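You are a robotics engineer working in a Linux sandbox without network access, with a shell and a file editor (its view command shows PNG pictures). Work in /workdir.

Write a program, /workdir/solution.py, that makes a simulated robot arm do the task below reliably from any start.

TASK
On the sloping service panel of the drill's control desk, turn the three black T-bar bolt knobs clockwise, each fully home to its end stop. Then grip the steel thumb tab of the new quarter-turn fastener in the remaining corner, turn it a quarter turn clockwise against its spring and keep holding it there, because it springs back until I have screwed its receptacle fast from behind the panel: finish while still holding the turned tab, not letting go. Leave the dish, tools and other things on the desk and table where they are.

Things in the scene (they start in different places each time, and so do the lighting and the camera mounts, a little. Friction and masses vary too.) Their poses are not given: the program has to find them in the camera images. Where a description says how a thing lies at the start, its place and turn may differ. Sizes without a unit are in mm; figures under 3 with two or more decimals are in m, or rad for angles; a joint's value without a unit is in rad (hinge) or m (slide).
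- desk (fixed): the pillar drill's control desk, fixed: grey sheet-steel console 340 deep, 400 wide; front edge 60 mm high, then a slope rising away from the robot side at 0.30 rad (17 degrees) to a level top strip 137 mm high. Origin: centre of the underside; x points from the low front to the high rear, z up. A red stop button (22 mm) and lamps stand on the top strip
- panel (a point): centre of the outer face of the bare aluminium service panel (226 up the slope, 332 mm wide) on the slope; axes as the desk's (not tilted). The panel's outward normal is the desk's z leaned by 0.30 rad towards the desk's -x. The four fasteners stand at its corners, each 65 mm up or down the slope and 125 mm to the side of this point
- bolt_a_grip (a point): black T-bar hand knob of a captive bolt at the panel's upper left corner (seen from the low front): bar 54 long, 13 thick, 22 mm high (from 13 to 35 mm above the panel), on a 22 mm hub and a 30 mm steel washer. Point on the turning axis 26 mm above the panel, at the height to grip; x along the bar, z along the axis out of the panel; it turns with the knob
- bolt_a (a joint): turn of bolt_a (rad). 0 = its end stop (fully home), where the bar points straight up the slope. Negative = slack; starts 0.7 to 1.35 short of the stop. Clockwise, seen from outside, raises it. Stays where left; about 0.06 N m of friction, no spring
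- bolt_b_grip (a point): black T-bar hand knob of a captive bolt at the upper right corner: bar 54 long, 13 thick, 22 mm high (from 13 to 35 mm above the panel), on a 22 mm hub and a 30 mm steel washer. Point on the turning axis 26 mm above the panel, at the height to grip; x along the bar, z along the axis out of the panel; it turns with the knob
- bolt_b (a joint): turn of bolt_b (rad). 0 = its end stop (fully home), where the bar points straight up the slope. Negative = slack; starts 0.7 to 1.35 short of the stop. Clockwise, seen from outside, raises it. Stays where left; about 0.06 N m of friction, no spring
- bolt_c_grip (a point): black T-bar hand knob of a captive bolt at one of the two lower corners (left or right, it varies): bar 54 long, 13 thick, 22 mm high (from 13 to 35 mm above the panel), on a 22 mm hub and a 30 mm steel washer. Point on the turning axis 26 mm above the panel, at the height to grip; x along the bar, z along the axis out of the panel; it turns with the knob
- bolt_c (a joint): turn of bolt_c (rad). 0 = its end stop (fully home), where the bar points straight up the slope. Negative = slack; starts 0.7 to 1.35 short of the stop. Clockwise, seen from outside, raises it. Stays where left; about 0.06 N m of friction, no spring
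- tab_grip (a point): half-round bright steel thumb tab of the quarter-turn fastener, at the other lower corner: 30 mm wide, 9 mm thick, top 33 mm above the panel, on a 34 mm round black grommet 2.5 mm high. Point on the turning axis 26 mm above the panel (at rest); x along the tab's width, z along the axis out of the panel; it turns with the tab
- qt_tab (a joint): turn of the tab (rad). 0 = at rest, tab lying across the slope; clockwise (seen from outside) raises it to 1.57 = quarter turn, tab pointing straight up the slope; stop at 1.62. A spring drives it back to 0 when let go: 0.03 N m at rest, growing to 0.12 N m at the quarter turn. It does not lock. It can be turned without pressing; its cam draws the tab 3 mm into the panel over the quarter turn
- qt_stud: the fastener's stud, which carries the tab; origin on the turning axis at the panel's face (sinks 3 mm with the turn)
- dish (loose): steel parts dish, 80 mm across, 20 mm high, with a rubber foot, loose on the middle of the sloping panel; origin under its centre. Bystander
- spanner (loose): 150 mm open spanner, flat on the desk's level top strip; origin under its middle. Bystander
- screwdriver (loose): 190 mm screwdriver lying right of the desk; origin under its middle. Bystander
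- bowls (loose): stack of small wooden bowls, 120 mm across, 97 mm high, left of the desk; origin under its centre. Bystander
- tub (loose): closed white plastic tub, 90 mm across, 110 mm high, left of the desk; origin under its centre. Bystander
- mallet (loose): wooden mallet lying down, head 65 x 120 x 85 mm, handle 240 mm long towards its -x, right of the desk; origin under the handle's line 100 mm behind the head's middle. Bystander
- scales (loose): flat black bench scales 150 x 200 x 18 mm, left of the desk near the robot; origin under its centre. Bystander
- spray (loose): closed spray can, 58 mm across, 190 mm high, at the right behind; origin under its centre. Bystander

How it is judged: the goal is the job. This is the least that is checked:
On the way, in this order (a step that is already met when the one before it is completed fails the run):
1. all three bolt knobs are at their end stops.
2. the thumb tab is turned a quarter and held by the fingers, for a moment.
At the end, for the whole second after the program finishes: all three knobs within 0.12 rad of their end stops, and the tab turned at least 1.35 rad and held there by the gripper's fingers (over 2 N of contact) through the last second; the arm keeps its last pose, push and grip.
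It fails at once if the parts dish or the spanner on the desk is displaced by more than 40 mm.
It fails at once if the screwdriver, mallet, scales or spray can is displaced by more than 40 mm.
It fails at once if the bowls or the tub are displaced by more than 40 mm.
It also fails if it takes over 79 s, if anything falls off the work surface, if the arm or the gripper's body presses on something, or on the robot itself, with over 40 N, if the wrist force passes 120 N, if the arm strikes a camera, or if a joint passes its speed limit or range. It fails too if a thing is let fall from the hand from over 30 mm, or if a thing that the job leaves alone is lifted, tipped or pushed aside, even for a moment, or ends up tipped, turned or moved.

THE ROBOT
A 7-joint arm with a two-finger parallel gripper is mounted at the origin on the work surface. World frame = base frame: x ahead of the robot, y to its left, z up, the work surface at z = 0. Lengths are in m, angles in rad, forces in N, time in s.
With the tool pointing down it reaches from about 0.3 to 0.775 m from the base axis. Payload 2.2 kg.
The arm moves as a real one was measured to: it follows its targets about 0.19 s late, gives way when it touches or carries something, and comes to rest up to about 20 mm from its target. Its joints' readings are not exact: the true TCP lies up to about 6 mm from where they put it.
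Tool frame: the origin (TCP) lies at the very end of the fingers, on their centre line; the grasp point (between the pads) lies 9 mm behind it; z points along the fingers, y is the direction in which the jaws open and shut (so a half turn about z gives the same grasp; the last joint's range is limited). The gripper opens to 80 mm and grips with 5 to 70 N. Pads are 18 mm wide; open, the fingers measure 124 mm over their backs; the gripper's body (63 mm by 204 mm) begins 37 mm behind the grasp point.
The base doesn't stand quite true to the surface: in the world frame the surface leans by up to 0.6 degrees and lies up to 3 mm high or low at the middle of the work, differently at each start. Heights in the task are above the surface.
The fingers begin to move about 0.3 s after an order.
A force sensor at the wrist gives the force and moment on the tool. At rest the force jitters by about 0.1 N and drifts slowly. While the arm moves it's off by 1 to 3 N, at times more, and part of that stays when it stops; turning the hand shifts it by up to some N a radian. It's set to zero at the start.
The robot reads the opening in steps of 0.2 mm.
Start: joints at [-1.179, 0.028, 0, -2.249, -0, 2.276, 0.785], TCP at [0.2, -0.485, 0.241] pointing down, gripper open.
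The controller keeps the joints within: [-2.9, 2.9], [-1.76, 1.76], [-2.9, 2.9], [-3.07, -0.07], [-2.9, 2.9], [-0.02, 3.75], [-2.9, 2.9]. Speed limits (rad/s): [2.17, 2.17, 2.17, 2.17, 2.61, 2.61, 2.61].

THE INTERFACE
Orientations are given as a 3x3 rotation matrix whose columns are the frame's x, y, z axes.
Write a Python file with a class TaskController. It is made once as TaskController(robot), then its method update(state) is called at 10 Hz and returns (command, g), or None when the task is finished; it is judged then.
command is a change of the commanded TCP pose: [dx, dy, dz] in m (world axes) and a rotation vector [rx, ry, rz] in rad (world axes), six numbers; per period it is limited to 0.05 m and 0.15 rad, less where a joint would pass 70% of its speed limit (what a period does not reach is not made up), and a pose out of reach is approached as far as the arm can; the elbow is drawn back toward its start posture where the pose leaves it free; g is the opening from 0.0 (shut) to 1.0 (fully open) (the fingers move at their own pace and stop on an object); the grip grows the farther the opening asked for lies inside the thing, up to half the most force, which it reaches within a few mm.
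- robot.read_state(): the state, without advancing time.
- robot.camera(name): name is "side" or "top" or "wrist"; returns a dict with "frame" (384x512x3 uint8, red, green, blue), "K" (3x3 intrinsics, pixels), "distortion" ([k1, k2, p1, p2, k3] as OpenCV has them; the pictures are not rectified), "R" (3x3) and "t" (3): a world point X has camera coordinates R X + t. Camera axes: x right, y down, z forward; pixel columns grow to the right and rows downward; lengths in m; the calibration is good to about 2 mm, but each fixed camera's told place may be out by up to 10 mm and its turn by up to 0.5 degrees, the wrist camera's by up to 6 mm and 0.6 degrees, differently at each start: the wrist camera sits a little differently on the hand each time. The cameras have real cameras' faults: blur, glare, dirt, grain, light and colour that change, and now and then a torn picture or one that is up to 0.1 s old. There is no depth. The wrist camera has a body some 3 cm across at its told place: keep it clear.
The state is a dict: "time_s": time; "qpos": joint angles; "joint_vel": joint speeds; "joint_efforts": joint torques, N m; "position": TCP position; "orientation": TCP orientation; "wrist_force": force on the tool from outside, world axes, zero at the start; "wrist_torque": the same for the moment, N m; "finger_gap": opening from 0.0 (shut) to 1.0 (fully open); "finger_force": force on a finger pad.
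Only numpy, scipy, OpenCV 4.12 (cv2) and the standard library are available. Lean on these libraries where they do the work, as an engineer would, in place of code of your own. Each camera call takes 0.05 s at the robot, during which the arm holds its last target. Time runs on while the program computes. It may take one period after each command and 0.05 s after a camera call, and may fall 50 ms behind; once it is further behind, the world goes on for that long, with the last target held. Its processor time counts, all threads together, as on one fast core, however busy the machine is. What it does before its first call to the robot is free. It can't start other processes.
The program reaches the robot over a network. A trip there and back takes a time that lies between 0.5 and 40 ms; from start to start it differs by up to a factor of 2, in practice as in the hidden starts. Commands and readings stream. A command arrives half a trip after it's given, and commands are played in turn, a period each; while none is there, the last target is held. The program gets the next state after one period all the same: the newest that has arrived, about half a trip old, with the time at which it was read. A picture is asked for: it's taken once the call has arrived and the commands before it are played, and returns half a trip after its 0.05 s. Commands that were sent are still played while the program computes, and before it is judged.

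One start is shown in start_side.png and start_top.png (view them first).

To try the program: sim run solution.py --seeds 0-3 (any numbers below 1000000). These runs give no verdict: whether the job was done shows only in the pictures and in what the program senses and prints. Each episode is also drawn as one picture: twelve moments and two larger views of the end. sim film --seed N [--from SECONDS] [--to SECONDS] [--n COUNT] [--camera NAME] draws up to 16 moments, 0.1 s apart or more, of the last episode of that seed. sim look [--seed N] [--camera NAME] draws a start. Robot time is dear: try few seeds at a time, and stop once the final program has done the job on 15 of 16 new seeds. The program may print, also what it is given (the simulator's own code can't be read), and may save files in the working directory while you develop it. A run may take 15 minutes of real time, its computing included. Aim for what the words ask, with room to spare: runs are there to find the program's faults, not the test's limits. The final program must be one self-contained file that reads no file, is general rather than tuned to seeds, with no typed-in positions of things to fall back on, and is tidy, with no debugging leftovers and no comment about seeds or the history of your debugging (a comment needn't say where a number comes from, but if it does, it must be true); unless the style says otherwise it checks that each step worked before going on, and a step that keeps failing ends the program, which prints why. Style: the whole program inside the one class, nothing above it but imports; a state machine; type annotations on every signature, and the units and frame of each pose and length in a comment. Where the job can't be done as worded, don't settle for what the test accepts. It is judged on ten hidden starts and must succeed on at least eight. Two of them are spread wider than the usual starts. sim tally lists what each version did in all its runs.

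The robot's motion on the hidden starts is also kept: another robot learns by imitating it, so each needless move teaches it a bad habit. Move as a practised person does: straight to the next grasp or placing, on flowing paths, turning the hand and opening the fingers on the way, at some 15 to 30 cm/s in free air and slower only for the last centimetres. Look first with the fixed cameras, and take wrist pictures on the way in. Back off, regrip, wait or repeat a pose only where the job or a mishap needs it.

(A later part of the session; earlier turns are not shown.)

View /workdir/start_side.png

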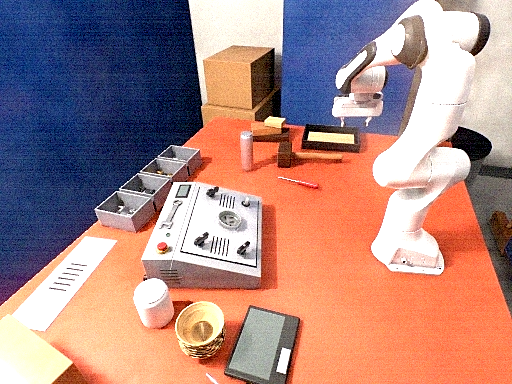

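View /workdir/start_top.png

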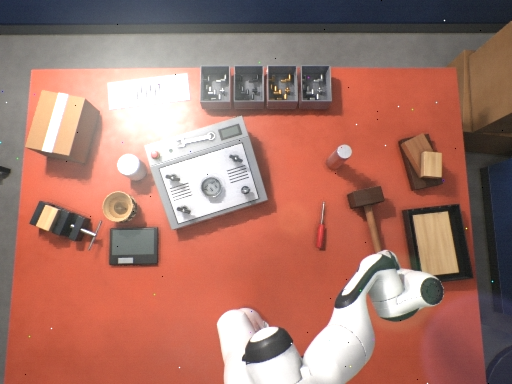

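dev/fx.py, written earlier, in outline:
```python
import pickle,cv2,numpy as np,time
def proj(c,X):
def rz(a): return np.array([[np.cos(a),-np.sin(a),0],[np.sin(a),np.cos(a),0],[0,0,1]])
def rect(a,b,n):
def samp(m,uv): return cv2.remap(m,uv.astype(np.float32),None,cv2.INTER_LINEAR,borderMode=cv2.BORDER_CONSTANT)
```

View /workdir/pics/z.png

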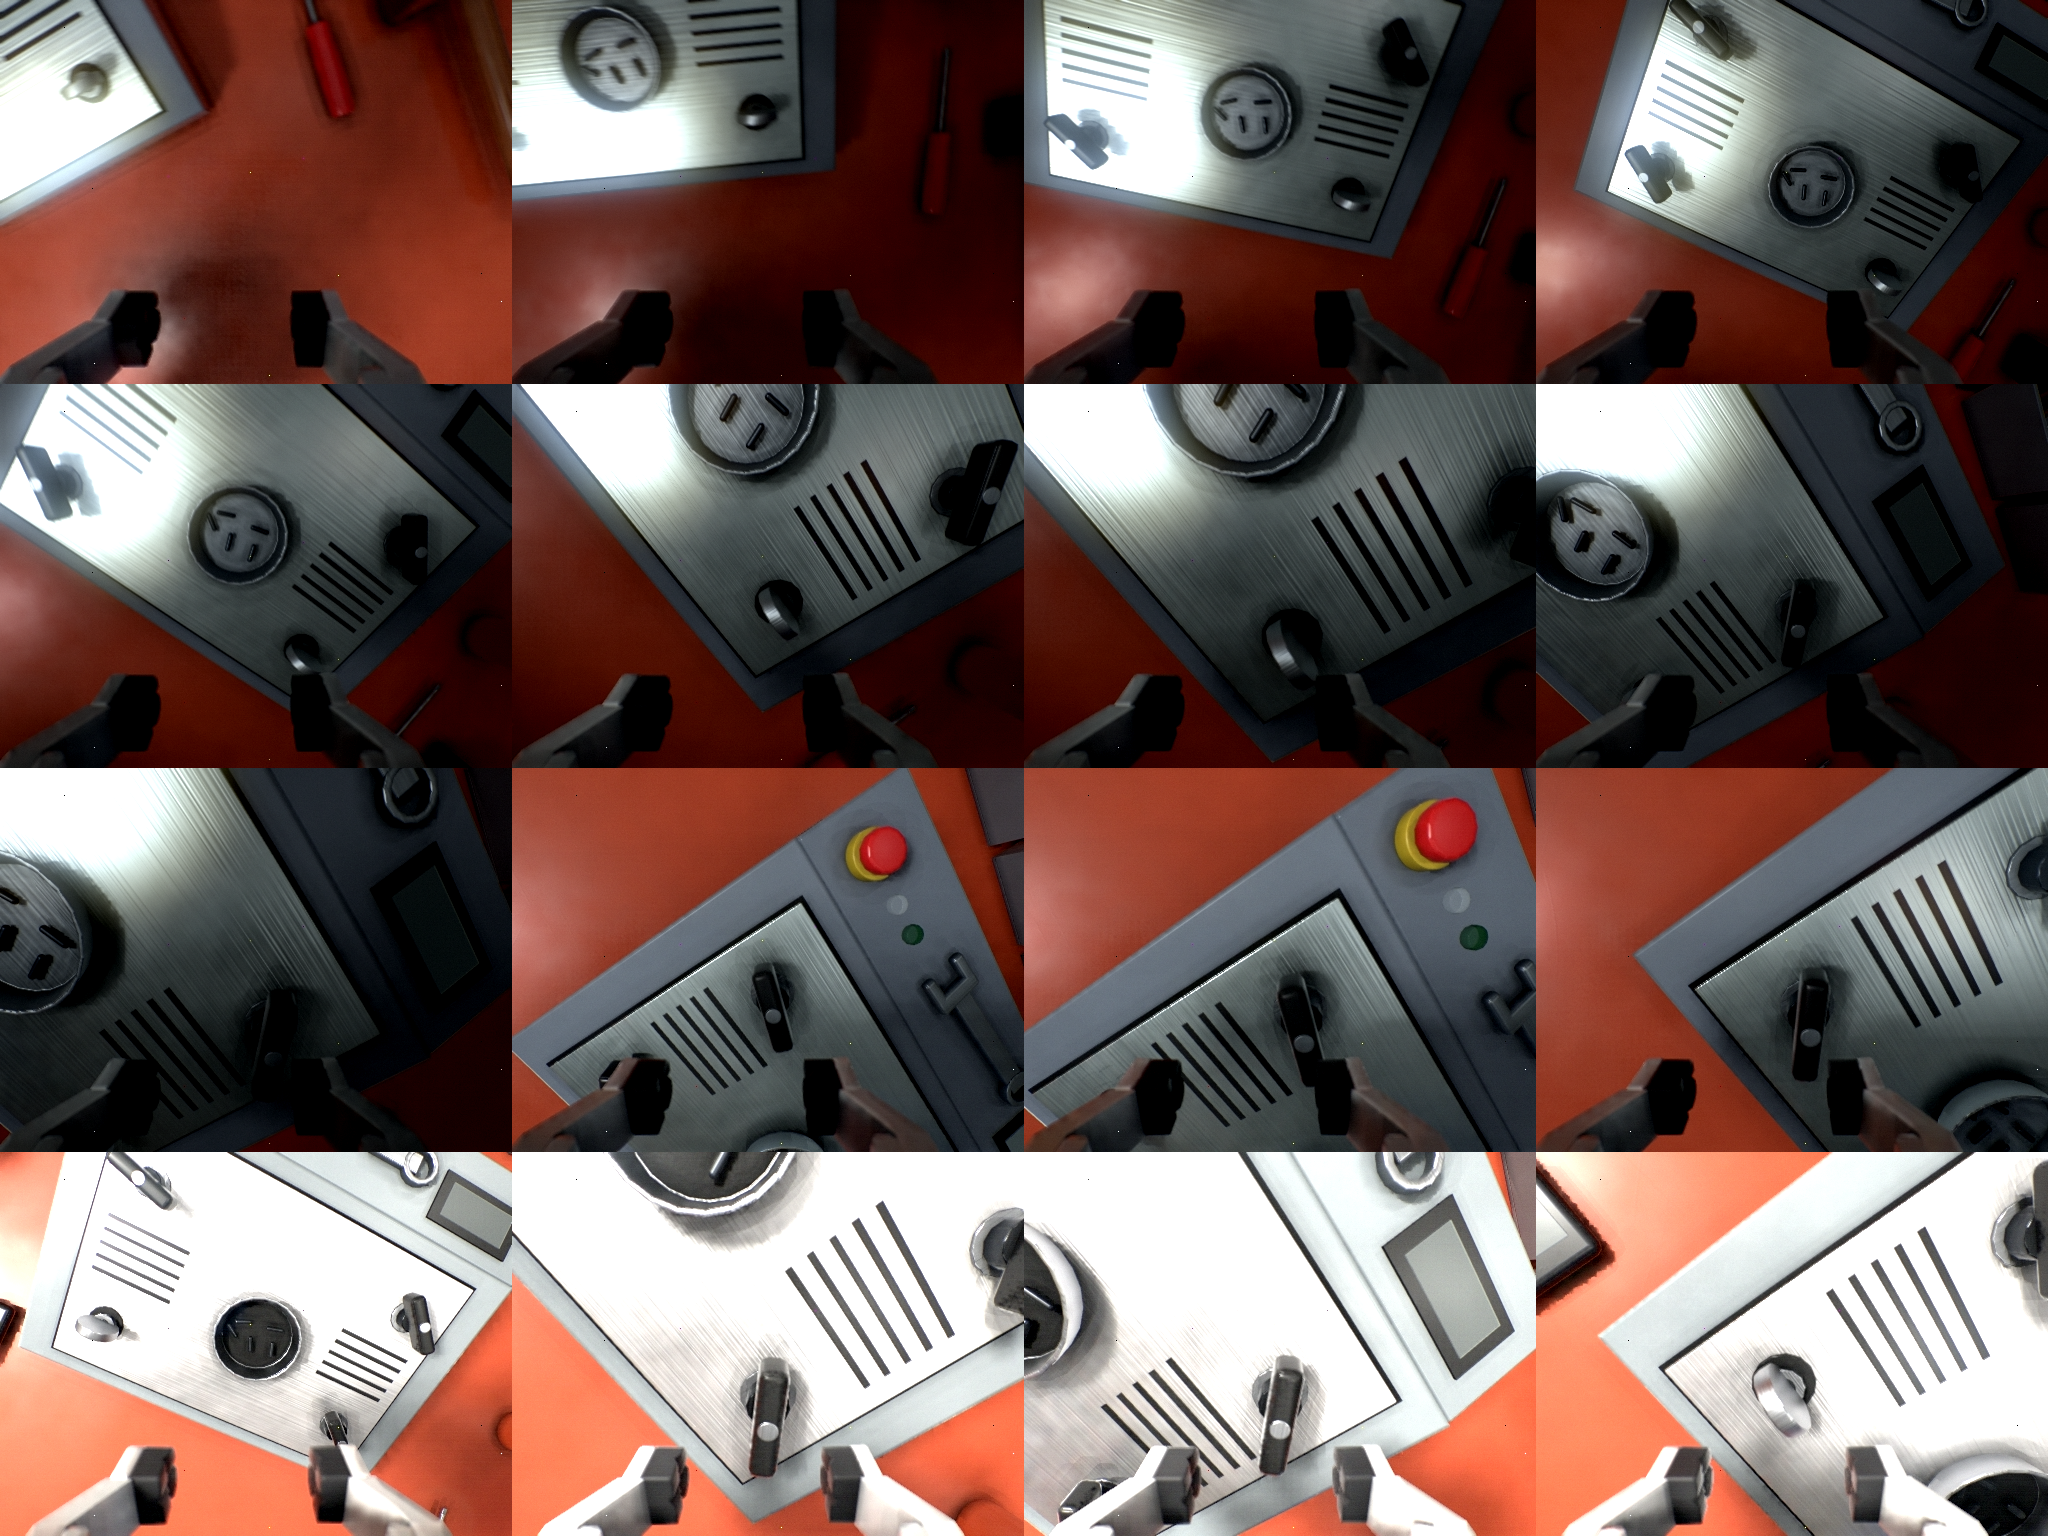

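```bash
cd /workdir; cat > dev/geo.py <<'E'
import sys;sys.path.insert(0,'dev')
from fx import *
outs=[]
for e,corn in ((0,None),(1,None)):
    log,pics,b,d=pickle.load(open(f'data/ex{e}.pkl','rb'))
    c=pics[9][0]
    Rp=rz(b[3])@RP;o=rz(b[3])@P0+[b[1],b[2],0]
    u,v=np.meshgrid(np.arange(.15,-.15,-.0005),np.arange(.22,-.22,-.0005),indexing='ij')
    X=o+np.dstack([u,v,0*u])@Rp.T
    im=samp(c['frame'][:,:,::-1],proj(c,X)); im=(255*(im/255.)**.5).astype(np.uint8)
    cv2.rectangle(im,(440-332,300-226),(440+332,300+226),(0,255,0),1)
    for a in(-130,130):
        for bb in(-250,250): cv2.circle(im,(440+bb,300+a),30,(0,255,0),1)
    outs.append(im)
cv2.imwrite('pics/z.png',np.hstack(outs))
E
python3 dev/geo.py
```

View /workdir/pics/z.png

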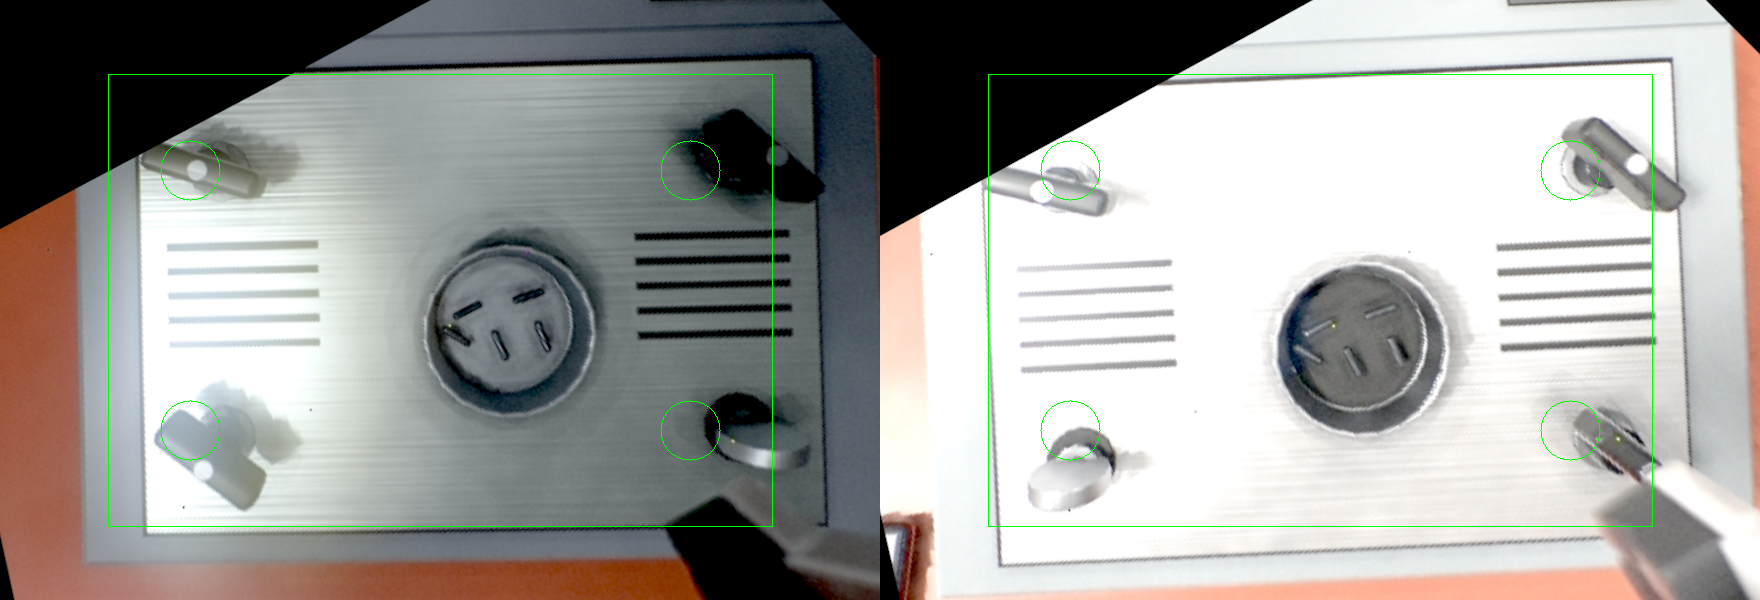

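```bash
cd /workdir; cat > dev/reg.py <<'E'
import sys;sys.path.insert(0,'dev')
from fx import *
from scipy.optimize import least_squares
from scipy.spatial.transform import Rotation as Ro
from scipy.ndimage import gaussian_filter1d
np.set_printoptions(precision=1,suppress=True,linewidth=200)
V0,V1,PITCH,HW=.077,.153,.012,.002
def edges():
    P=[];D=[];K=[]
    for s in(-1,1):
        for u in np.arange(-2,3)*PITCH:
            for v in np.linspace(V0+.005,V1-.005,8):
                for t in(-1,1): P.append([u+t*HW,s*v,0]);D.append([t,0,0]);K.append(0 if u==0 else (5 if u*t>0 else 6))
            for _ in range(2):
              P.append([u,s*V0,0]);D.append([0,-s,0]);K.append(1);P.append([u,s*V1,0]);D.append([0,s,0]);K.append(2)
        for v in np.linspace(-.16,.16,54):P.append([s*.113,v,0]);D.append([-s,0,0]);K.append(3)
        for u in np.linspace(-.107,.107,40):P.append([u,s*.166,0]);D.append([0,-s,0]);K.append(4)
    return np.array(P),np.array(D,float),np.array(K)
EP,ED,EK=edges()
def prep(c):
    g=cv2.medianBlur(cv2.cvtColor(c['frame'],cv2.COLOR_RGB2GRAY),3).astype(np.float32)
    return np.log(cv2.GaussianBlur(g,(0,0),.7)+8)
def vis(uv): return (uv[...,0]>2)&(uv[...,0]<509)&(uv[...,1]>2)&(uv[...,1]<275)
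def coarse(c,L,R,p):
    m=35
    u,v=np.meshgrid(np.arange(-120-m,121+m)*1e-3,np.arange(-173-m,174+m)*1e-3,indexing='ij')
    uv=proj(c,p+np.dstack([u,v,0*u])@R.T);im=cv2.remap(L,uv.astype(np.float32),None,1,borderMode=cv2.BORDER_REPLICATE)
    d=cv2.morphologyEx(im,cv2.MORPH_BLACKHAT,np.ones((9,9)));d=d/(d+.2);d=(d-cv2.blur(d,(13,13)))*vis(uv)
    best=None
    for a in(-.04,0,.04):
        T=np.zeros((251,357),np.float32);q=np.rint(((EP-ED*.0018)@rz(a).T)[:,:2]*1e3).astype(int)+[125,178]
        np.add.at(T,tuple(q.T),1);T=cv2.GaussianBlur(T,(0,0),1.5)
        s=cv2.matchTemplate(d.astype(np.float32),T,cv2.TM_CCORR);i,j=np.unravel_index(s.argmax(),s.shape)
        if best is None or s.max()>best[0]:
            b=s.max();s[max(i-7,0):i+8,:]=0;best=(b,s.max(),a,i-30,j-30)
    return R@rz(best[2]),p+R@[best[3]*1e-3,best[4]*1e-3,0],best
def fine(c,L,R,p,R0,p0):
    C=-c['R'].T@c['t']
    for rng in(.005,.004,.003,.0025):
        s=np.linspace(-rng,rng,21)
        uv=proj(c,p+(EP[:,None]+s[:,None]*ED[:,None])@R.T)
        g=gaussian_filter1d(samp(L,uv),1.2,axis=1,order=1,mode='nearest')/(s[1]-s[0])*1e-3
        k=g.argmax(1);seen=vis(uv).all(1);ok=seen&(g.max(1)>.04)&(k>0)&(k<20)
        if ok.sum()<30: return None
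        i=np.nonzero(ok)[0];k=k[i];a,b,e=g[i,k-1],g[i,k],g[i,k+1];off=s[k]+(s[1]-s[0])*.5*(a-e)/(a-2*b+e-1e-9)
        X,D=EP[i],ED[i];m=np.cross(np.cross(D,[0,0,1]),X+off[:,None]*D-R.T@(C-p));m/=np.linalg.norm(m,axis=1,keepdims=True)
        sig=.0006
        A=np.c_[m,np.cross(X,m)]/sig;y=(m*D).sum(1)*off/sig
        W=np.diag(1/np.array([.05,.05,.02,.01,.01,.1]));e0=np.r_[R.T@(p0-p),Ro.from_matrix(R.T@R0).as_rotvec()]
        w=np.ones(len(y))
        for _ in range(6):
            H=A.T@(A*w[:,None])+W@W;x=np.linalg.solve(H,A.T@(w*y)+W@W@e0);r=A@x-y;w=1/(1+r*r)
        p=p+R@x[:3];R=R@Ro.from_rotvec(x[3:]).as_matrix()
    return R,p,seen.sum(),(abs(r)<1.5).sum(),[np.median(off[EK[i]==k])*1e3 if (EK[i]==k).sum()>3 else np.nan for k in range(7)]
if __name__=='__main__':
  for e in(0,1):
    log,pics,b,d=pickle.load(open(f'data/ex{e}.pkl','rb'))
    R0=rz(b[3])@RP;p0=rz(b[3])@P0+[b[1],b[2],0];al=[]
    for n,(c,s0,s1) in enumerate(pics):
        L=prep(c);R,p,best=coarse(c,L,R0,p0);f=fine(c,L,R,p,R0,p0)
        if f is None: print(n,'none');continue
        v=R0.T@(s1['position']-s0['position'])/(s1['time_s']-s0['time_s'])
        print(n,'%.0f %.0f'%best[:2],f[2],f[3],R0.T@(f[1]-p0)*1e3,Ro.from_matrix(R0.T@f[0]).as_rotvec()*1e3,'v',np.rint(v*100));al.append(f[4])
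    print(np.round(np.nanmedian(al,0),2).tolist())
E
python3 dev/reg.py
```

```text
0 none
1 none
2 none
3 17 17 126 86 [-24.4  -5.4  -3.6] [ 9.5 -6.  18.7] v [15. 18. -2.]
4 37 37 188 61 [-15.7 -11.5  -2.8] [30.2 -7.  65.8] v [13. 17. -2.]
5 42 37 320 204 [  3.5 -14.9   5.2] [-11.7  63.8  22.6] v [ 8. 13. -1.]
6 43 39 338 219 [  5.5 -18.8   4.5] [ 5.8 54.5 20.1] v [ 4.  6. -1.]
7 44 37 335 245 [  6.3 -19.2   5.3] [ 5.1 44.8 20.5] v [0. 0. 0.]
8 44 37 335 248 [  6.3 -19.4   5.3] [ 5.8 44.5 20.2] v [-0. -0. -0.]
9 44 37 334 245 [  6.3 -19.4   5.2] [ 5.4 46.  20.4] v [-0. -0. -0.]
10 45 37 334 245 [  6.2 -19.1   4.9] [ 1.5 50.3 21.1] v [-0. -1. -0.]
11 45 37 329 233 [  5.2 -19.6   4.7] [ 6.  49.5 20.7] v [-3. -9. -5.]
12 43 39 288 238 [  3.3 -18.7   3.2] [-4.5 71.7 23.3] v [ -6. -11.  -7.]
13 45 40 188 164 [  2.1 -16.8   5.9] [ 6.1 67.7 20.4] v [ -5. -10.  -7.]
14 47 40 172 142 [  0.8 -12.9  11.2] [ 9.9 27.8 18.7] v [-4. -5. -4.]
15 47 41 167 145 [ -0.1 -12.4  10.7] [ 5.1 25.4 20.2] v [ 0. -0. -0.]
16 48 42 165 143 [ -0.1 -12.6  10.5] [ 4.9 26.2 20.4] v [ 0.  1. -0.]
17 41 34 138 130 [ -0.  -14.6   8.8] [18.8 22.  31.2] v [ 0.  0. -0.]
18 41 34 138 130 [ -0.  -14.7   8.9] [19.8 21.6 31.1] v [ 1. -0.  0.]
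19 41 36 143 103 [  1.4 -17.6  -4.1] [-36.4 -29.4  23.3] v [ 8. -1.  3.]
20 48 40 154 121 [  0.4 -19.4  -1.1] [-22.   19.8  18. ] v [11.  0.  5.]
21 46 36 138 115 [ -1.5 -22.2  -1.7] [-23.3  16.   22. ] v [11.  0.  4.]
22 42 28 122 114 [ -3.1 -24.7  -2.1] [-20.3  15.7  24.4] v [7. 0. 2.]
23 38 23 111 105 [ -3.8 -25.4  -1.9] [-16.3   8.   26. ] v [ 0. -0. -0.]
24 39 23 111 104 [ -3.8 -25.4  -1.7] [-15.4  10.2  25.7] v [ 0.  0. -0.]
25 24 12 64 62 [ -3.5 -24.    0.2] [-2.1  7.8 26.1] v [ 0.  0. -0.]
26 23 11 61 60 [ -3.5 -24.    0.3] [ 0.3 10.2 26.7] v [ 1.  2. -0.]
27 11 7 34 34 [ -2.5 -25.3  -1.3] [ 0.1  0.  26.5] v [ 2. 14.  0.]
28 20 11 72 69 [  0.9 -19.3  -1.7] [-7.3 14.2 25.7] v [ 0. 22.  4.]
29 46 31 159 134 [  5.4 -20.   -1.4] [-6.  14.2 27.9] v [ 0. 20.  3.]
30 46 38 134 121 [  8.8 -21.4  -2.5] [ 1.3 18.1 26.9] v [ 0. 12.  2.]
31 38 33 104 92 [ 10.1 -21.9  -2.9] [ 2.9 14.6 27.1] v [-0.  0.  0.]
32 38 33 104 93 [ 10.1 -21.9  -2.9] [ 2.5 15.1 27.1] v [-0.  0. -0.]
33 26 24 72 62 [ 10.5 -20.8  -1.7] [ 0.2  7.4 28.4] v [ 0. -0.  0.]
34 27 24 72 62 [ 10.5 -20.8  -1.7] [ 0.1  7.2 28.4] v [ 0. -0. -0.]
35 28 25 77 66 [ 10.8 -20.3  -1.8] [ 1.6  8.2 28.5] v [-6. -0. -0.]
36 43 39 121 91 [ 11.5 -18.5  -0.8] [-4.9  7.5 26.8] v [-11.  -0.   4.]
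37 56 47 159 123 [ 12.  -15.5   4.3] [-15.5  49.5  19.5] v [-11.  -0.   3.]
38 52 45 149 122 [ 12.3 -12.7   4.2] [20.9 25.5 22.2] v [-7. -0.  2.]
39 51 45 147 132 [ 12.2 -11.9   5.3] [16.7 31.1 23.2] v [-1. -0.  1.]
40 51 45 147 132 [ 12.2 -11.9   5.4] [16.8 30.7 23.4] v [0. 0. 0.]
41 49 44 138 123 [ 12.8 -11.    4. ] [15.5 18.6 26.5] v [0. 0. 0.]
42 47 40 126 126 [15.6 -8.3  1.8] [ 5.2 -0.2 25.6] v [-0.  0. -0.]
43 47 40 126 126 [15.6 -8.3  1.9] [ 4.4  0.4 25.9] v [ 0. -0.  0.]
44 47 40 126 124 [15.5 -8.3  1.9] [ 4.4  0.5 25.5] v [-0. -0.  0.]
[-0.38, -0.37, -0.55, 0.02, -0.09, -0.17, -0.52]
0 none
1 none
2 none
3 12 6 52 42 [-19.9   7.    3. ] [ 0.7  6.1 41.4] v [17. 22. -3.]
4 32 28 162 93 [-20.1  -0.8  -5.2] [  5.8 -22.6  45.6] v [14. 21. -3.]
5 56 52 308 133 [-4.9 -6.1  2.8] [-4.9 -4.7 46.3] v [11. 15. -1.]
6 68 49 341 174 [ -2.2 -11.1   3.2] [ 1.4  0.2 45.6] v [ 5.  7. -1.]
7 77 54 337 194 [ -1.7 -11.4   3.3] [-2.4  3.2 46.1] v [ 0. -0.  0.]
8 76 53 337 197 [ -1.7 -11.5   3.5] [-1.5  3.2 46.1] v [ 0. -0. -0.]
9 76 53 337 190 [ -1.7 -11.4   3.1] [-3.5  2.  46.5] v [ 0. -0. -0.]
10 76 52 337 193 [ -1.7 -11.6   3.2] [-1.2  3.6 46. ] v [ 0. -1. -0.]
11 69 50 331 180 [ -2.3 -11.1   3.2] [-3.5  0.8 46.4] v [-3. -8. -5.]
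12 56 45 289 153 [-2.9 -9.4  3.1] [-7.6  2.9 46.9] v [ -6. -11.  -7.]
13 41 36 181 144 [-2.9 -5.8 12.7] [12.5 52.9 40.4] v [ -5. -10.  -7.]
14 46 44 182 118 [-2.6 -5.3  5.3] [-7.1 20.4 39.2] v [-3. -6. -4.]
15 47 44 181 114 [-16.4  -8.1  -3. ] [-24.5 -25.6  61.4] v [-0. -0. -0.]
16 47 44 182 114 [-16.4  -8.1  -3.1] [-24.4 -25.3  61. ] v [ 0.  0. -0.]
17 38 37 141 107 [-14.9  -5.    2.7] [-19.5 -37.3  53.6] v [-0. -0.  0.]
18 38 37 141 108 [-14.9  -5.    2.8] [-18.6 -37.8  53.5] v [ 1. -0.  0.]
19 37 35 141 98 [-15.8  -6.    2.2] [-22.1 -35.6  56. ] v [ 8. -1.  3.]
20 36 34 152 105 [-3.4 -7.   5.2] [-12.4  12.3  39.9] v [11.  0.  4.]
21 39 33 145 118 [-4.6 -9.1  4.9] [-15.2  13.6  41.1] v [11.  0.  4.]
22 36 29 125 111 [ -6.6 -11.7   5. ] [-13.8   4.5  45.4] v [ 7. -0.  2.]
23 35 28 117 107 [ -7.3 -12.7   5. ] [-12.9   0.9  47.3] v [ 0. -0. -0.]
24 35 28 117 109 [ -7.3 -12.6   5. ] [-12.9   1.   47.1] v [ 0.  0. -0.]
25 13 13 100 40 [ 29.6 -11.3   1.1] [-9.5 -5.8 16.8] v [ 0.  0. -0.]
26 13 12 98 38 [ 29.5 -11.2   1. ] [-10.6  -7.3  17.2] v [ 1.  2. -0.]
27 none
28 11 11 69 46 [15.3 -2.9 -2.8] [-2.2  4.8 47.1] v [ 0. 21.  4.]
29 32 30 141 90 [-7.5 -9.5 11.2] [-5.6  1.1 53.8] v [ 0. 20.  3.]
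30 33 31 129 119 [ 4.8 -9.2  5.9] [ 3.1 19.4 50.7] v [-1. 12.  2.]
31 29 26 103 93 [ 5.9 -9.8  5.5] [ 4.  16.5 49. ] v [0. 0. 0.]
32 29 26 103 93 [ 5.9 -9.8  5.4] [ 4.5 16.5 49. ] v [-0.  0. -0.]
33 21 18 103 70 [24.7 -9.  -2.5] [ 4.   9.6 48.5] v [ 0. -0. -0.]
34 21 18 103 69 [24.8 -9.  -2.4] [ 3.6  9.  48.5] v [-0.  0. -0.]
35 20 19 104 64 [23.3 -8.6 -3.2] [ 6.8 12.4 48.2] v [-6.  0. -0.]
36 29 28 129 102 [21.4 -5.2 11.5] [ 3.1 -0.3 49.3] v [-11.  -0.   4.]
37 41 40 157 108 [-2.6 -4.2 11.7] [-1.3 -1.7 49.7] v [-11.  -0.   3.]
38 40 40 158 91 [-2.6 -2.7  9.9] [-21.  -47.   51.8] v [-7. -0.  2.]
39 41 41 144 134 [ 8.5 -0.5 11.6] [20.8 33.7 46.2] v [-1. -0.  0.]
40 42 42 144 132 [ 8.6 -0.5 11.6] [20.6 34.4 46.3] v [-0. -0.  0.]
41 38 37 135 125 [ 8.6  0.2 10.7] [21.8 24.5 47.5] v [-0.  0.  0.]
42 36 33 124 114 [ 6.2  1.4 10.8] [ 3.7  0.7 48.9] v [-0.  0.  0.]
43 35 33 124 114 [ 6.1  1.4 10.9] [ 3.3  0.2 48.7] v [-0.  0.  0.]
44 35 33 124 114 [ 6.1  1.4 10.9] [ 3.4  0.5 48.8] v [-0.  0.  0.]
[-0.43, 0.15, -1.16, 0.07, -0.15, 0.01, -0.85]
```

```bash
cd /workdir; cat > dev/geo2.py <<'E'
import sys;sys.path.insert(0,'dev')
import reg
from reg import *
k=(EK==3)|(EK==4);A=(EP,ED,EK);outs=[]
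for e in(0,1):
  log,pics,b,d=pickle.load(open(f'data/ex{e}.pkl','rb'))
  R0=rz(b[3])@RP;p0=rz(b[3])@P0+[b[1],b[2],0]
  for n in(7,9,11):
    c=pics[n][0];L=prep(c);reg.EP,reg.ED,reg.EK=A;R,p,_=coarse(c,L,R0,p0)
    reg.EP,reg.ED,reg.EK=EP[k],ED[k],EK[k]
    for _ in range(2): R,p,*f=fine(c,L,R,p,R0,p0)
    print(f[:2],R0.T@(p-p0)*1e3,Ro.from_matrix(R0.T@R).as_rotvec()*1e3)
    us=np.arange(-.14,.14,.00025);vs=np.arange(-.21,.21,.00025)
    u,v=np.meshgrid(us,vs,indexing='ij');uv=proj(c,p+np.dstack([u,v,0*u])@R.T);im=samp(np.exp(L),uv)
    for s in(-1,1):
        pr=im[:,(vs*s>.09)&(vs*s<.14)].mean(1);cs=[]
        g=gaussian_filter1d(pr,2,order=1)
        from scipy.signal import find_peaks
        w=abs(us)<.035;gw=g*w
        a=us[find_peaks(-gw,height=abs(gw).max()*.4,distance=20)[0]];bb=us[find_peaks(gw,height=abs(gw).max()*.4,distance=20)[0]]
        if len(a)!=len(bb): continue
        cu=(a+bb)/2;pr=im[np.searchsorted(us,cu)].mean(0);g=gaussian_filter1d(pr,2,order=1)*s
        print('  ',s,cu*1e3,np.mean(bb-a)*1e3,vs[np.argmin(g*((vs*s>.06)&(vs*s<.09)))]*1e3,vs[np.argmax(g*((vs*s>.14)&(vs*s<.16)))]*1e3)
E
python3 dev/geo2.py
```

```text
[np.int64(136), np.int64(134)] [  2.7 -17.8   4.8] [-11.3   8.5  24.1]
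   -1 [-20.6  -8.5   3.6  15.8  27.6] 4.150000000000004 -77.49999999999987 -153.24999999999994
   1 [-20.4  -8.2   3.6  15.8  27.6] 3.650000000000003 78.00000000000027 152.75000000000037
[np.int64(136), np.int64(134)] [  2.7 -17.9   4.8] [-11.5   7.3  24.2]
   -1 [-20.4  -8.5   3.6  15.8  27.9] 4.150000000000004 -77.74999999999987 -153.24999999999994
   1 [-20.4  -8.2   3.8  15.8  27.9] 3.600000000000003 78.00000000000027 152.50000000000034
[np.int64(129), np.int64(127)] [  1.8 -17.8   4.7] [-10.9   8.4  24.1]
   -1 [-20.5  -8.5   3.6  15.8  27.6] 4.100000000000004 -77.74999999999987 -152.99999999999994
   1 [-20.4  -8.2   3.6  15.8  27.8] 3.200000000000003 78.25000000000024 152.2500000000003
[np.int64(141), np.int64(72)] [ -0.8 -16.3  -2.4] [ 4.6 -2.6 47. ]
   -1 [-27.5 -14.6  -2.1  10.6  23.3] 3.7500000000000036 -73.99999999999987 -152.49999999999994
   1 [-27.  -14.4  -1.7  11.   23.5] 3.1500000000000026 89.7500000000003 159.50000000000034
[np.int64(142), np.int64(72)] [ -0.4 -17.3  -4.1] [ 2.4 -2.1 46.7]
   -1 [-28.2 -15.4  -2.7  10.   22.8] 3.7500000000000036 -73.49999999999987 -152.24999999999994
   1 [-27.7 -15.1  -2.5  10.3  22.9] 3.200000000000003 89.7500000000003 141.0000000000003
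[np.int64(135), np.int64(67)] [ -0.9 -16.1  -3.5] [-0.5 -1.2 45.8]
   -1 [-27.9 -15.1  -2.5  10.4  23. ] 3.650000000000003 -73.99999999999987 -152.24999999999994
   1 [-28.  -15.1  -2.5  10.3  23. ] 2.650000000000002 89.7500000000003 144.75000000000034
```

```bash
cd /workdir; sed -i 's/for u in np.arange(-2,3)\*PITCH:/for u in np.arange(-2,3)*PITCH+.0038:/' dev/reg.py; python3 dev/reg.py | awk 'NR%1==0' | cut -c1-110
```

```text
0 none
1 none
2 none
3 20 18 76 74 [-6.9 -8.   7.9] [ 1.4  4.8 23. ] v [15. 18. -2.]
4 38 37 153 105 [ -3.2 -11.6   5.5] [ 4.5  9.7 18.6] v [13. 17. -2.]
5 41 37 320 280 [ -0.2 -14.8   4. ] [-8.4 13.3 23. ] v [ 8. 13. -1.]
6 44 28 339 308 [  2.1 -17.2   4.8] [-10.2   7.5  23.8] v [ 4.  6. -1.]
7 42 26 336 318 [  2.5 -17.7   4.7] [-11.8   7.2  24. ] v [0. 0. 0.]
8 43 26 336 316 [  2.6 -17.8   4.8] [-11.8   6.2  24.1] v [-0. -0. -0.]
9 43 26 336 316 [  2.6 -17.8   4.8] [-12.1   6.6  24.2] v [-0. -0. -0.]
10 43 27 336 310 [  2.6 -17.8   4.8] [-12.4   6.6  24.2] v [-0. -1. -0.]
11 44 28 329 301 [  1.7 -17.8   4.7] [-11.2   7.4  24.1] v [-3. -9. -5.]
12 48 31 287 257 [ -0.2 -16.7   4.5] [-12.8   8.   25.1] v [ -6. -11.  -7.]
13 50 36 189 182 [ -1.9 -16.2   4.7] [-5.6 12.2 23.1] v [ -5. -10.  -7.]
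14 52 42 179 178 [ -3.  -15.6   4.8] [-2.1 13.8 23.6] v [-4. -5. -4.]
15 52 43 171 171 [ -3.3 -15.5   4.7] [-0.6 16.8 22.6] v [ 0. -0. -0.]
16 52 43 170 170 [ -3.3 -15.5   4.7] [-0.7 16.5 22.7] v [ 0.  1. -0.]
17 41 35 137 137 [ -3.  -15.2   4.9] [ 1.4 10.1 26.7] v [ 0.  0. -0.]
18 41 35 138 138 [ -3.  -15.3   4.9] [ 1.1 10.7 26.8] v [ 1. -0.  0.]
19 43 37 139 136 [ -3.2 -16.4   4.4] [ 0.3 13.6 26. ] v [ 8. -1.  3.]
20 44 36 151 131 [ -4.5 -18.4   4.9] [ 2.7 -1.  32.2] v [11.  0.  5.]
21 41 32 138 120 [ -4.6 -20.8   5.9] [ 7.6 -4.9 31.3] v [11.  0.  4.]
22 35 26 119 117 [ -4.3 -22.7   6.3] [ 6.1  3.  26.6] v [7. 0. 2.]
23 31 21 106 106 [ -4.3 -23.6   6.4] [ 4.  12.  25.8] v [ 0. -0. -0.]
24 31 22 106 106 [ -4.3 -23.6   6.5] [ 4.8 11.1 26.2] v [ 0.  0. -0.]
25 15 12 121 61 [-5.4 28.7  7.4] [ 9.4  2.8 28.7] v [ 0.  0. -0.]
26 14 11 119 53 [-5.1 27.8  6.2] [ 1.7  4.5 26.4] v [ 1.  2. -0.]
27 9 4 90 41 [-3.9 29.   2.9] [-3.8  2.1 26.7] v [ 2. 14.  0.]
28 21 10 69 69 [  1.1 -20.6   3.7] [-4.2  3.7 27.5] v [ 0. 22.  4.]
29 43 31 158 144 [  5.3 -21.3   4.7] [-10.9   4.4  29. ] v [ 0. 20.  3.]
30 45 33 129 119 [  8.7 -21.1   4.9] [-5.5 -2.6 27.7] v [ 0. 12.  2.]
31 38 27 101 91 [ 10.1 -20.8   4.7] [-3.5  0.6 28.9] v [-0.  0.  0.]
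32 38 27 100 90 [ 10.1 -20.8   4.7] [-3.6  0.3 29.1] v [-0.  0. -0.]
33 25 19 67 59 [ 10.  -19.7   4.1] [-1.3  0.9 29.3] v [ 0. -0.  0.]
34 25 19 67 59 [ 10.  -19.7   4.1] [-1.4  0.6 29.2] v [ 0. -0. -0.]
35 27 20 73 63 [ 10.2 -19.2   4.2] [-1.   0.8 29.8] v [-6. -0. -0.]
36 42 33 116 98 [  9.6 -17.6   4.4] [-4.7 -4.5 28.9] v [-11.  -0.   4.]
37 57 46 159 145 [  9.3 -15.4   4.6] [-9.6  1.3 26.7] v [-11.  -0.   3.]
38 57 46 154 143 [  9.2 -13.6   4.2] [-5.3  7.5 24.8] v [-7. -0.  2.]
39 56 46 148 138 [  9.2 -12.7   4.6] [-1.5  1.4 26. ] v [-1. -0.  1.]
40 56 46 148 138 [  9.2 -12.6   4.6] [-1.1  0.9 26.4] v [0. 0. 0.]
41 52 45 139 129 [  9.6 -11.6   3.8] [ 2.3  0.6 27.8] v [0. 0. 0.]
42 47 40 126 126 [11.8 -8.4  1.9] [ 5.2 -0.4 25.8] v [-0.  0. -0.]
43 47 40 126 126 [11.8 -8.4  1.9] [ 4.4  0.4 26. ] v [ 0. -0.  0.]
44 47 40 126 124 [11.7 -8.4  1.9] [ 4.4  0.3 25.7] v [-0. -0.  0.]
[nan, -0.27, -0.74, -0.06, -0.03, -0.3, -0.41]
0 none
1 none
2 none
3 12 6 44 41 [-19.2   3.3  12.6] [ 0.2  4.9 41.2] v [17. 22. -3.]
4 26 24 160 57 [-23.6  -1.    3. ] [-1.6 -1.7 37.4] v [14. 21. -3.]
5 52 47 285 175 [-7.5 -2.2 13.9] [ 5.1 -8.5 45.4] v [11. 15. -1.]
6 47 47 337 234 [-4.4 -5.7 11.6] [ 1.5 -5.4 47.4] v [ 5.  7. -1.]
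7 53 52 334 286 [-3.6 -6.2 11.5] [-0.1 -1.3 46.4] v [ 0. -0.  0.]
8 52 51 334 293 [-3.6 -6.2 11.4] [-0.8 -1.5 46.6] v [ 0. -0. -0.]
9 52 51 334 291 [-3.6 -6.3 11.4] [ 0.4 -2.4 46.6] v [ 0. -0. -0.]
10 52 51 333 280 [-3.6 -6.4 11.4] [ 1.  -2.4 46.1] v [ 0. -1. -0.]
11 48 47 326 248 [-4.3 -6.  11.5] [ 0.5 -4.6 47.3] v [-3. -8. -5.]
12 40 39 272 211 [-5.7 -5.1 11.5] [ 1.7 -5.5 47.5] v [ -6. -11.  -7.]
13 30 30 183 136 [-7.6 -5.5 10.4] [-6.5  2.9 51.2] v [ -5. -10.  -7.]
14 38 38 179 165 [-7.5 -3.7 11.2] [ 8.   5.  46.7] v [-3. -6. -4.]
15 40 39 170 164 [-7.4 -3.6 11.2] [12.  12.  44.5] v [-0. -0. -0.]
16 40 39 171 167 [-7.4 -3.5 11.3] [12.1 11.2 44.5] v [ 0.  0. -0.]
17 36 32 139 139 [-6.6 -3.3 11.3] [14.1  8.4 47.6] v [-0. -0.  0.]
18 36 33 139 139 [-6.6 -3.4 11.3] [14.3  8.7 47.4] v [ 1. -0.  0.]
19 35 32 140 134 [-6.7 -4.5 10.7] [12.6 11.9 46.2] v [ 8. -1.  3.]
20 34 31 149 121 [-8.2 -6.4 11.7] [14.8 -4.9 54.6] v [11.  0.  4.]
21 35 31 143 137 [-8.2 -7.9 12.2] [12.9 -7.3 51.8] v [11.  0.  4.]
22 29 29 122 118 [ -7.8 -10.4  14. ] [15.9  6.3 49.1] v [ 7. -0.  2.]
23 30 27 140 76 [ 10.6 -16.1   0.1] [-0.8  7.5 47.3] v [ 0. -0. -0.]
24 30 27 140 74 [ 10.6 -15.5  -0.5] [-7.3  2.6 46.2] v [ 0.  0. -0.]
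25 16 13 92 52 [ 11.  -11.2   3. ] [ 2.1 10.8 48.7] v [ 0.  0. -0.]
26 16 13 91 49 [ 11.  -11.2   3.3] [ 6.4 14.1 50. ] v [ 1.  2. -0.]
27 none
28 12 7 59 46 [-3.6 -2.2 -7.5] [-1.5  3.4 49.3] v [ 0. 21.  4.]
29 34 32 145 137 [ 1.6 -9.3 12.9] [-5.8  2.5 50.7] v [ 0. 20.  3.]
30 34 33 155 107 [22.5 -8.1  0.1] [ 7.5 14.5 50.1] v [-1. 12.  2.]
31 30 27 130 90 [23.8 -9.4  0.5] [ 3.3  9.7 49.4] v [0. 0. 0.]
32 30 27 130 90 [23.8 -9.4  0.5] [ 3.7 10.  49.2] v [-0.  0. -0.]
33 22 21 100 71 [23.9 -8.5  2.8] [ 1.9  6.2 48.5] v [ 0. -0. -0.]
34 21 20 100 69 [24.  -8.4  2.7] [ 3.2  8.4 48.5] v [-0.  0. -0.]
35 21 20 101 66 [22.3 -8.   2.3] [ 4.7  9.6 48. ] v [-6.  0. -0.]
36 32 31 145 87 [25.9 -6.3  0.9] [ 3.6 15.3 48.1] v [-11.  -0.   4.]
37 41 40 159 149 [ 5.5 -3.8 11.4] [ 2.6 -5.1 49.5] v [-11.  -0.   3.]
38 39 38 151 141 [ 5.4 -1.8 11. ] [ 4.2  0.3 48.8] v [-7. -0.  2.]
39 40 38 146 136 [ 5.3 -1.1 11. ] [ 5.7  2.4 48.3] v [-1. -0.  0.]
40 41 38 145 135 [ 5.3 -1.1 11.2] [ 5.3  1.5 48.2] v [-0. -0.  0.]
41 38 36 136 126 [ 5.2 -0.4 10.8] [ 7.9  0.1 48.1] v [-0.  0.  0.]
42 35 34 124 114 [ 2.4  1.2 10.8] [ 3.7  1.1 48.6] v [-0.  0.  0.]
43 35 33 124 114 [ 2.3  1.2 10.9] [ 3.4  0.5 48.6] v [-0.  0.  0.]
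44 35 33 124 114 [ 2.3  1.2 10.9] [ 3.4  0.9 48.6] v [-0.  0.  0.]
[nan, -0.47, -1.1, -0.04, -0.03, -0.29, -0.64]
/workdir/dev/reg.py:64: RuntimeWarning: All-NaN slice encountered
  print(np.round(np.nanmedian(al,0),2).tolist())
```

```bash
cd /workdir; cat > dev/he.py <<'E'
import sys;sys.path.insert(0,'dev')
from reg import *
for e in(0,1):
    log,pics,b,d=pickle.load(open(f'data/ex{e}.pkl','rb'))
    R0=rz(b[3])@RP;p0=rz(b[3])@P0+[b[1],b[2],0]
    c=pics[9][0];L=prep(c);R,p,_=coarse(c,L,R0,p0);R0,p0,*_=fine(c,L,R,p,R0,p0);M=[]
    for n in(7,9,15,16,17,23,24,31,32,33,39,40,41,42,44):
        c,s0,s1=pics[n];L=prep(c);R,p,best=coarse(c,L,R0,p0);f=fine(c,L,R,p,R0,p0)
        if f and f[3]>.85*f[2]: M.append((n,s1,f[0],f[1]))
    def res(x):
        out=[]
        for n,s,R,p in M:
            Rt,pt=s['orientation'],s['position']
            dR=Rt@Ro.from_rotvec(x[9:]).as_matrix()@Rt.T
            R2=dR@R;p2=pt+dR@(p-pt)+Rt@x[6:9]
            k=R.T@(pt-p);k[2]=0
            Rp=R0@Ro.from_rotvec(x[3:6]).as_matrix()
            out.append(np.r_[R0.T@(p2+R2@k-(p0+x[:3]+Rp@k))*1e3,Ro.from_matrix(Rp.T@R2).as_rotvec()*[1e2,1e2,3e2]])
        return np.r_[np.ravel(out),x[8]*300]
    r=least_squares(res,np.zeros(12));print('panel',r.x[:6]*1e3,'hand t',r.x[6:9]*1e3,'rot',r.x[9:]*1e3)
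    print(np.c_[[m[0] for m in M],r.fun[:-1].reshape(-1,6)])
    print(M[3][1]['qpos'].tolist())
    cv2.imwrite(f'pics/f{e}.png',cv2.resize(np.vstack([pics[n][0]['frame'][250:,20:440,::-1] for n in(42,43,44)]),None,fx=2,fy=2))
cv2.imwrite('pics/z.png',np.hstack([cv2.imread(f'pics/f{e}.png') for e in(0,1)]))
E
python3 dev/he.py
```

View /workdir/pics/z.png

```text
panel [  4.4   0.9   0.3   7.1  -1.6 -54.3] hand t [2.5 4.2 0.8] rot [ 1.3  7.2 56.1]
[[ 7.  -0.3 -2.3  0.  -0.4 -0.2 -0.6]
 [ 9.  -0.2 -2.3  0.  -0.4 -0.2 -0.5]
 [15.   0.3 -1.   0.5  0.8  1.  -0.8]
 [16.   0.3 -1.1  0.4  0.7  1.  -0.8]
 [17.   0.9 -1.3  0.1  0.9  0.7  0.2]
 [23.  -0.4 -1.6  0.3  1.   1.   0. ]
 [24.  -0.3 -1.7  0.4  1.   0.9  0.1]
 [31.  -0.2  1.1  0.4 -0.3 -0.1  0.7]
 [32.  -0.2  1.1  0.4 -0.3 -0.1  0.8]
 [33.  -0.3  1.4  0.2 -0.2  0.   0.6]
 [39.  -0.1  1.6  0.2  0.2 -0.1 -0.2]
 [40.  -0.2  1.6  0.2  0.3 -0.2 -0.1]
 [41.  -0.2  2.   0.   0.7 -0.2  0.3]
 [42.   0.4  1.2 -1.5 -0.  -0.7  0.1]
 [44.   0.4  1.2 -1.5 -0.1 -0.7  0.1]]
[-0.12977859570803868, -0.09813140581241578, -0.25254500848366307, -2.6506136974201784, 0.3637998915661317, 2.772962855797501, -1.0586550715131193]
panel [  2.1   5.6   0.5   5.6  -1.7 -52.9] hand t [ 4.1 -1.8  0.5] rot [-1.7  5.5 54.4]
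[[ 7.   0.  -1.5 -0.1 -0.6 -0.3 -0.5]
 [ 9.   0.  -1.5 -0.1 -0.6 -0.4 -0.4]
 [15.   0.1 -0.9  0.1  0.8  1.1 -1. ]
 [16.   0.1 -0.8  0.1  0.9  1.  -1. ]
 [17.   0.9 -1.  -0.3  1.1  0.8 -0.1]
 [23.  -0.3 -1.5  0.6  1.   1.   0.2]
 [24.  -0.3 -1.5  0.6  0.9  0.9  0.2]
 [31.  -0.1  0.8  0.5 -0.4 -0.3  0.8]
 [32.  -0.1  0.8  0.4 -0.5 -0.3  0.8]
 [33.  -0.1  0.9  0.2 -0.3 -0.2  0.8]
 [39.  -0.1  1.4 -0.1  0.2  0.1  0.1]
 [40.  -0.1  1.4 -0.1  0.2  0.   0.1]
 [41.  -0.4  1.7 -0.2  0.5 -0.1  0.1]
 [42.   0.2  0.8 -0.8 -0.5 -0.2  0.1]
 [44.   0.2  0.8 -0.8 -0.5 -0.3  0.1]]
[0.06288795998810949, -0.15092727151134175, -0.24619478980031845, -2.7213457085771595, 0.261617257466241, 2.8195807152972643, -0.8506778833259157]
```

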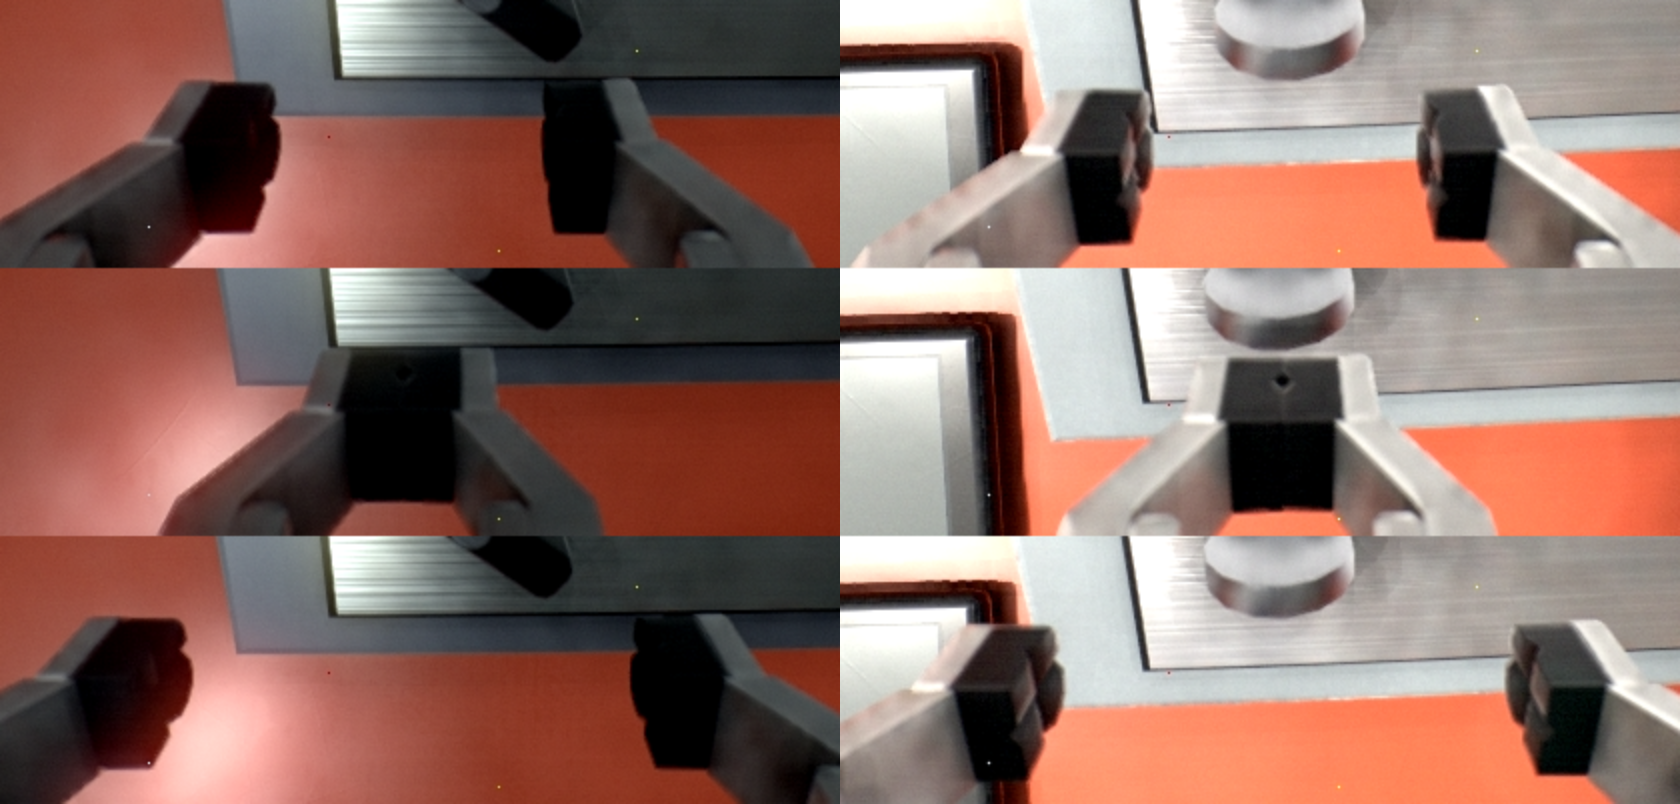

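```bash
cd /workdir; cat > dev/fing.py <<'E'
import sys;sys.path.insert(0,'dev')
from reg import *
from scipy.optimize import minimize
log,pics,b,d=pickle.load(open('data/ex1.pkl','rb'))
def mount(c,s): return s['orientation'].T@c['R'].T, s['orientation'].T@(-c['R'].T@c['t']-s['position'])
c,_,s=pics[44];Rm,tm=mount(c,s);print(Rm.tolist(),tm*1e3)
def back(px,z):
    u=np.array([(px[0]-840+.5)/2-.5+20,(px[1]-536+.5)/2-.5+250.]);n=cv2.undistortPoints(u[None,None],c['K'],c['distortion']).ravel()
    r=Rm@np.r_[n,1];o=tm+[.0041,-.0018,0];return (o+r*(z-o[2])/r[2])*1e3
for px,z in [((1630,686),-.018),((1597,622),-.001),((1514,626),-.001),((1513,645),-.001),((1506,675),-.001),((1512,705),-.001),((1540,773),-.018),((1612,773),-.018),
  ((915,686),-.018),((965,625),-.001),((1054,628),-.001),((1057,645),-.001),((1064,675),-.001),((1058,705),-.001),((1028,778),-.018)]: print(back(px,z))
im=cv2.resize(c['frame'][280:384,40:420,::-1],None,fx=5,fy=5,interpolation=cv2.INTER_CUBIC);cv2.imwrite('pics/z.png',im)
E
python3 dev/fing.py
```

View /workdir/pics/z.png

```text
[[0.0008125357298653712, -0.9421323234526855, -0.3352402495097111], [0.9999996043524976, 0.0006441424099112358, 0.0006134944219986514], [-0.00036205046300455114, -0.3352406153588813, 0.9421324740891077]] [ 72.4   5.4 -93.7]
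[  7.2  54.  -18. ]
[ 6.1 56.6 -1. ]
[ 5.4 41.6 -1. ]
[ 1.2 41.9 -1. ]
[-5.7 41.4 -1. ]
[-12.8  43.4  -1. ]
[-10.7  42.4 -18. ]
[-10.8  54.3 -18. ]
[  6.9 -56.5 -18. ]
[  5.3 -57.8  -1. ]
[  4.8 -41.6  -1. ]
[  1.  -41.6  -1. ]
[ -5.8 -41.2  -1. ]
[-13.  -43.3  -1. ]
[-12.  -41.8 -18. ]
```

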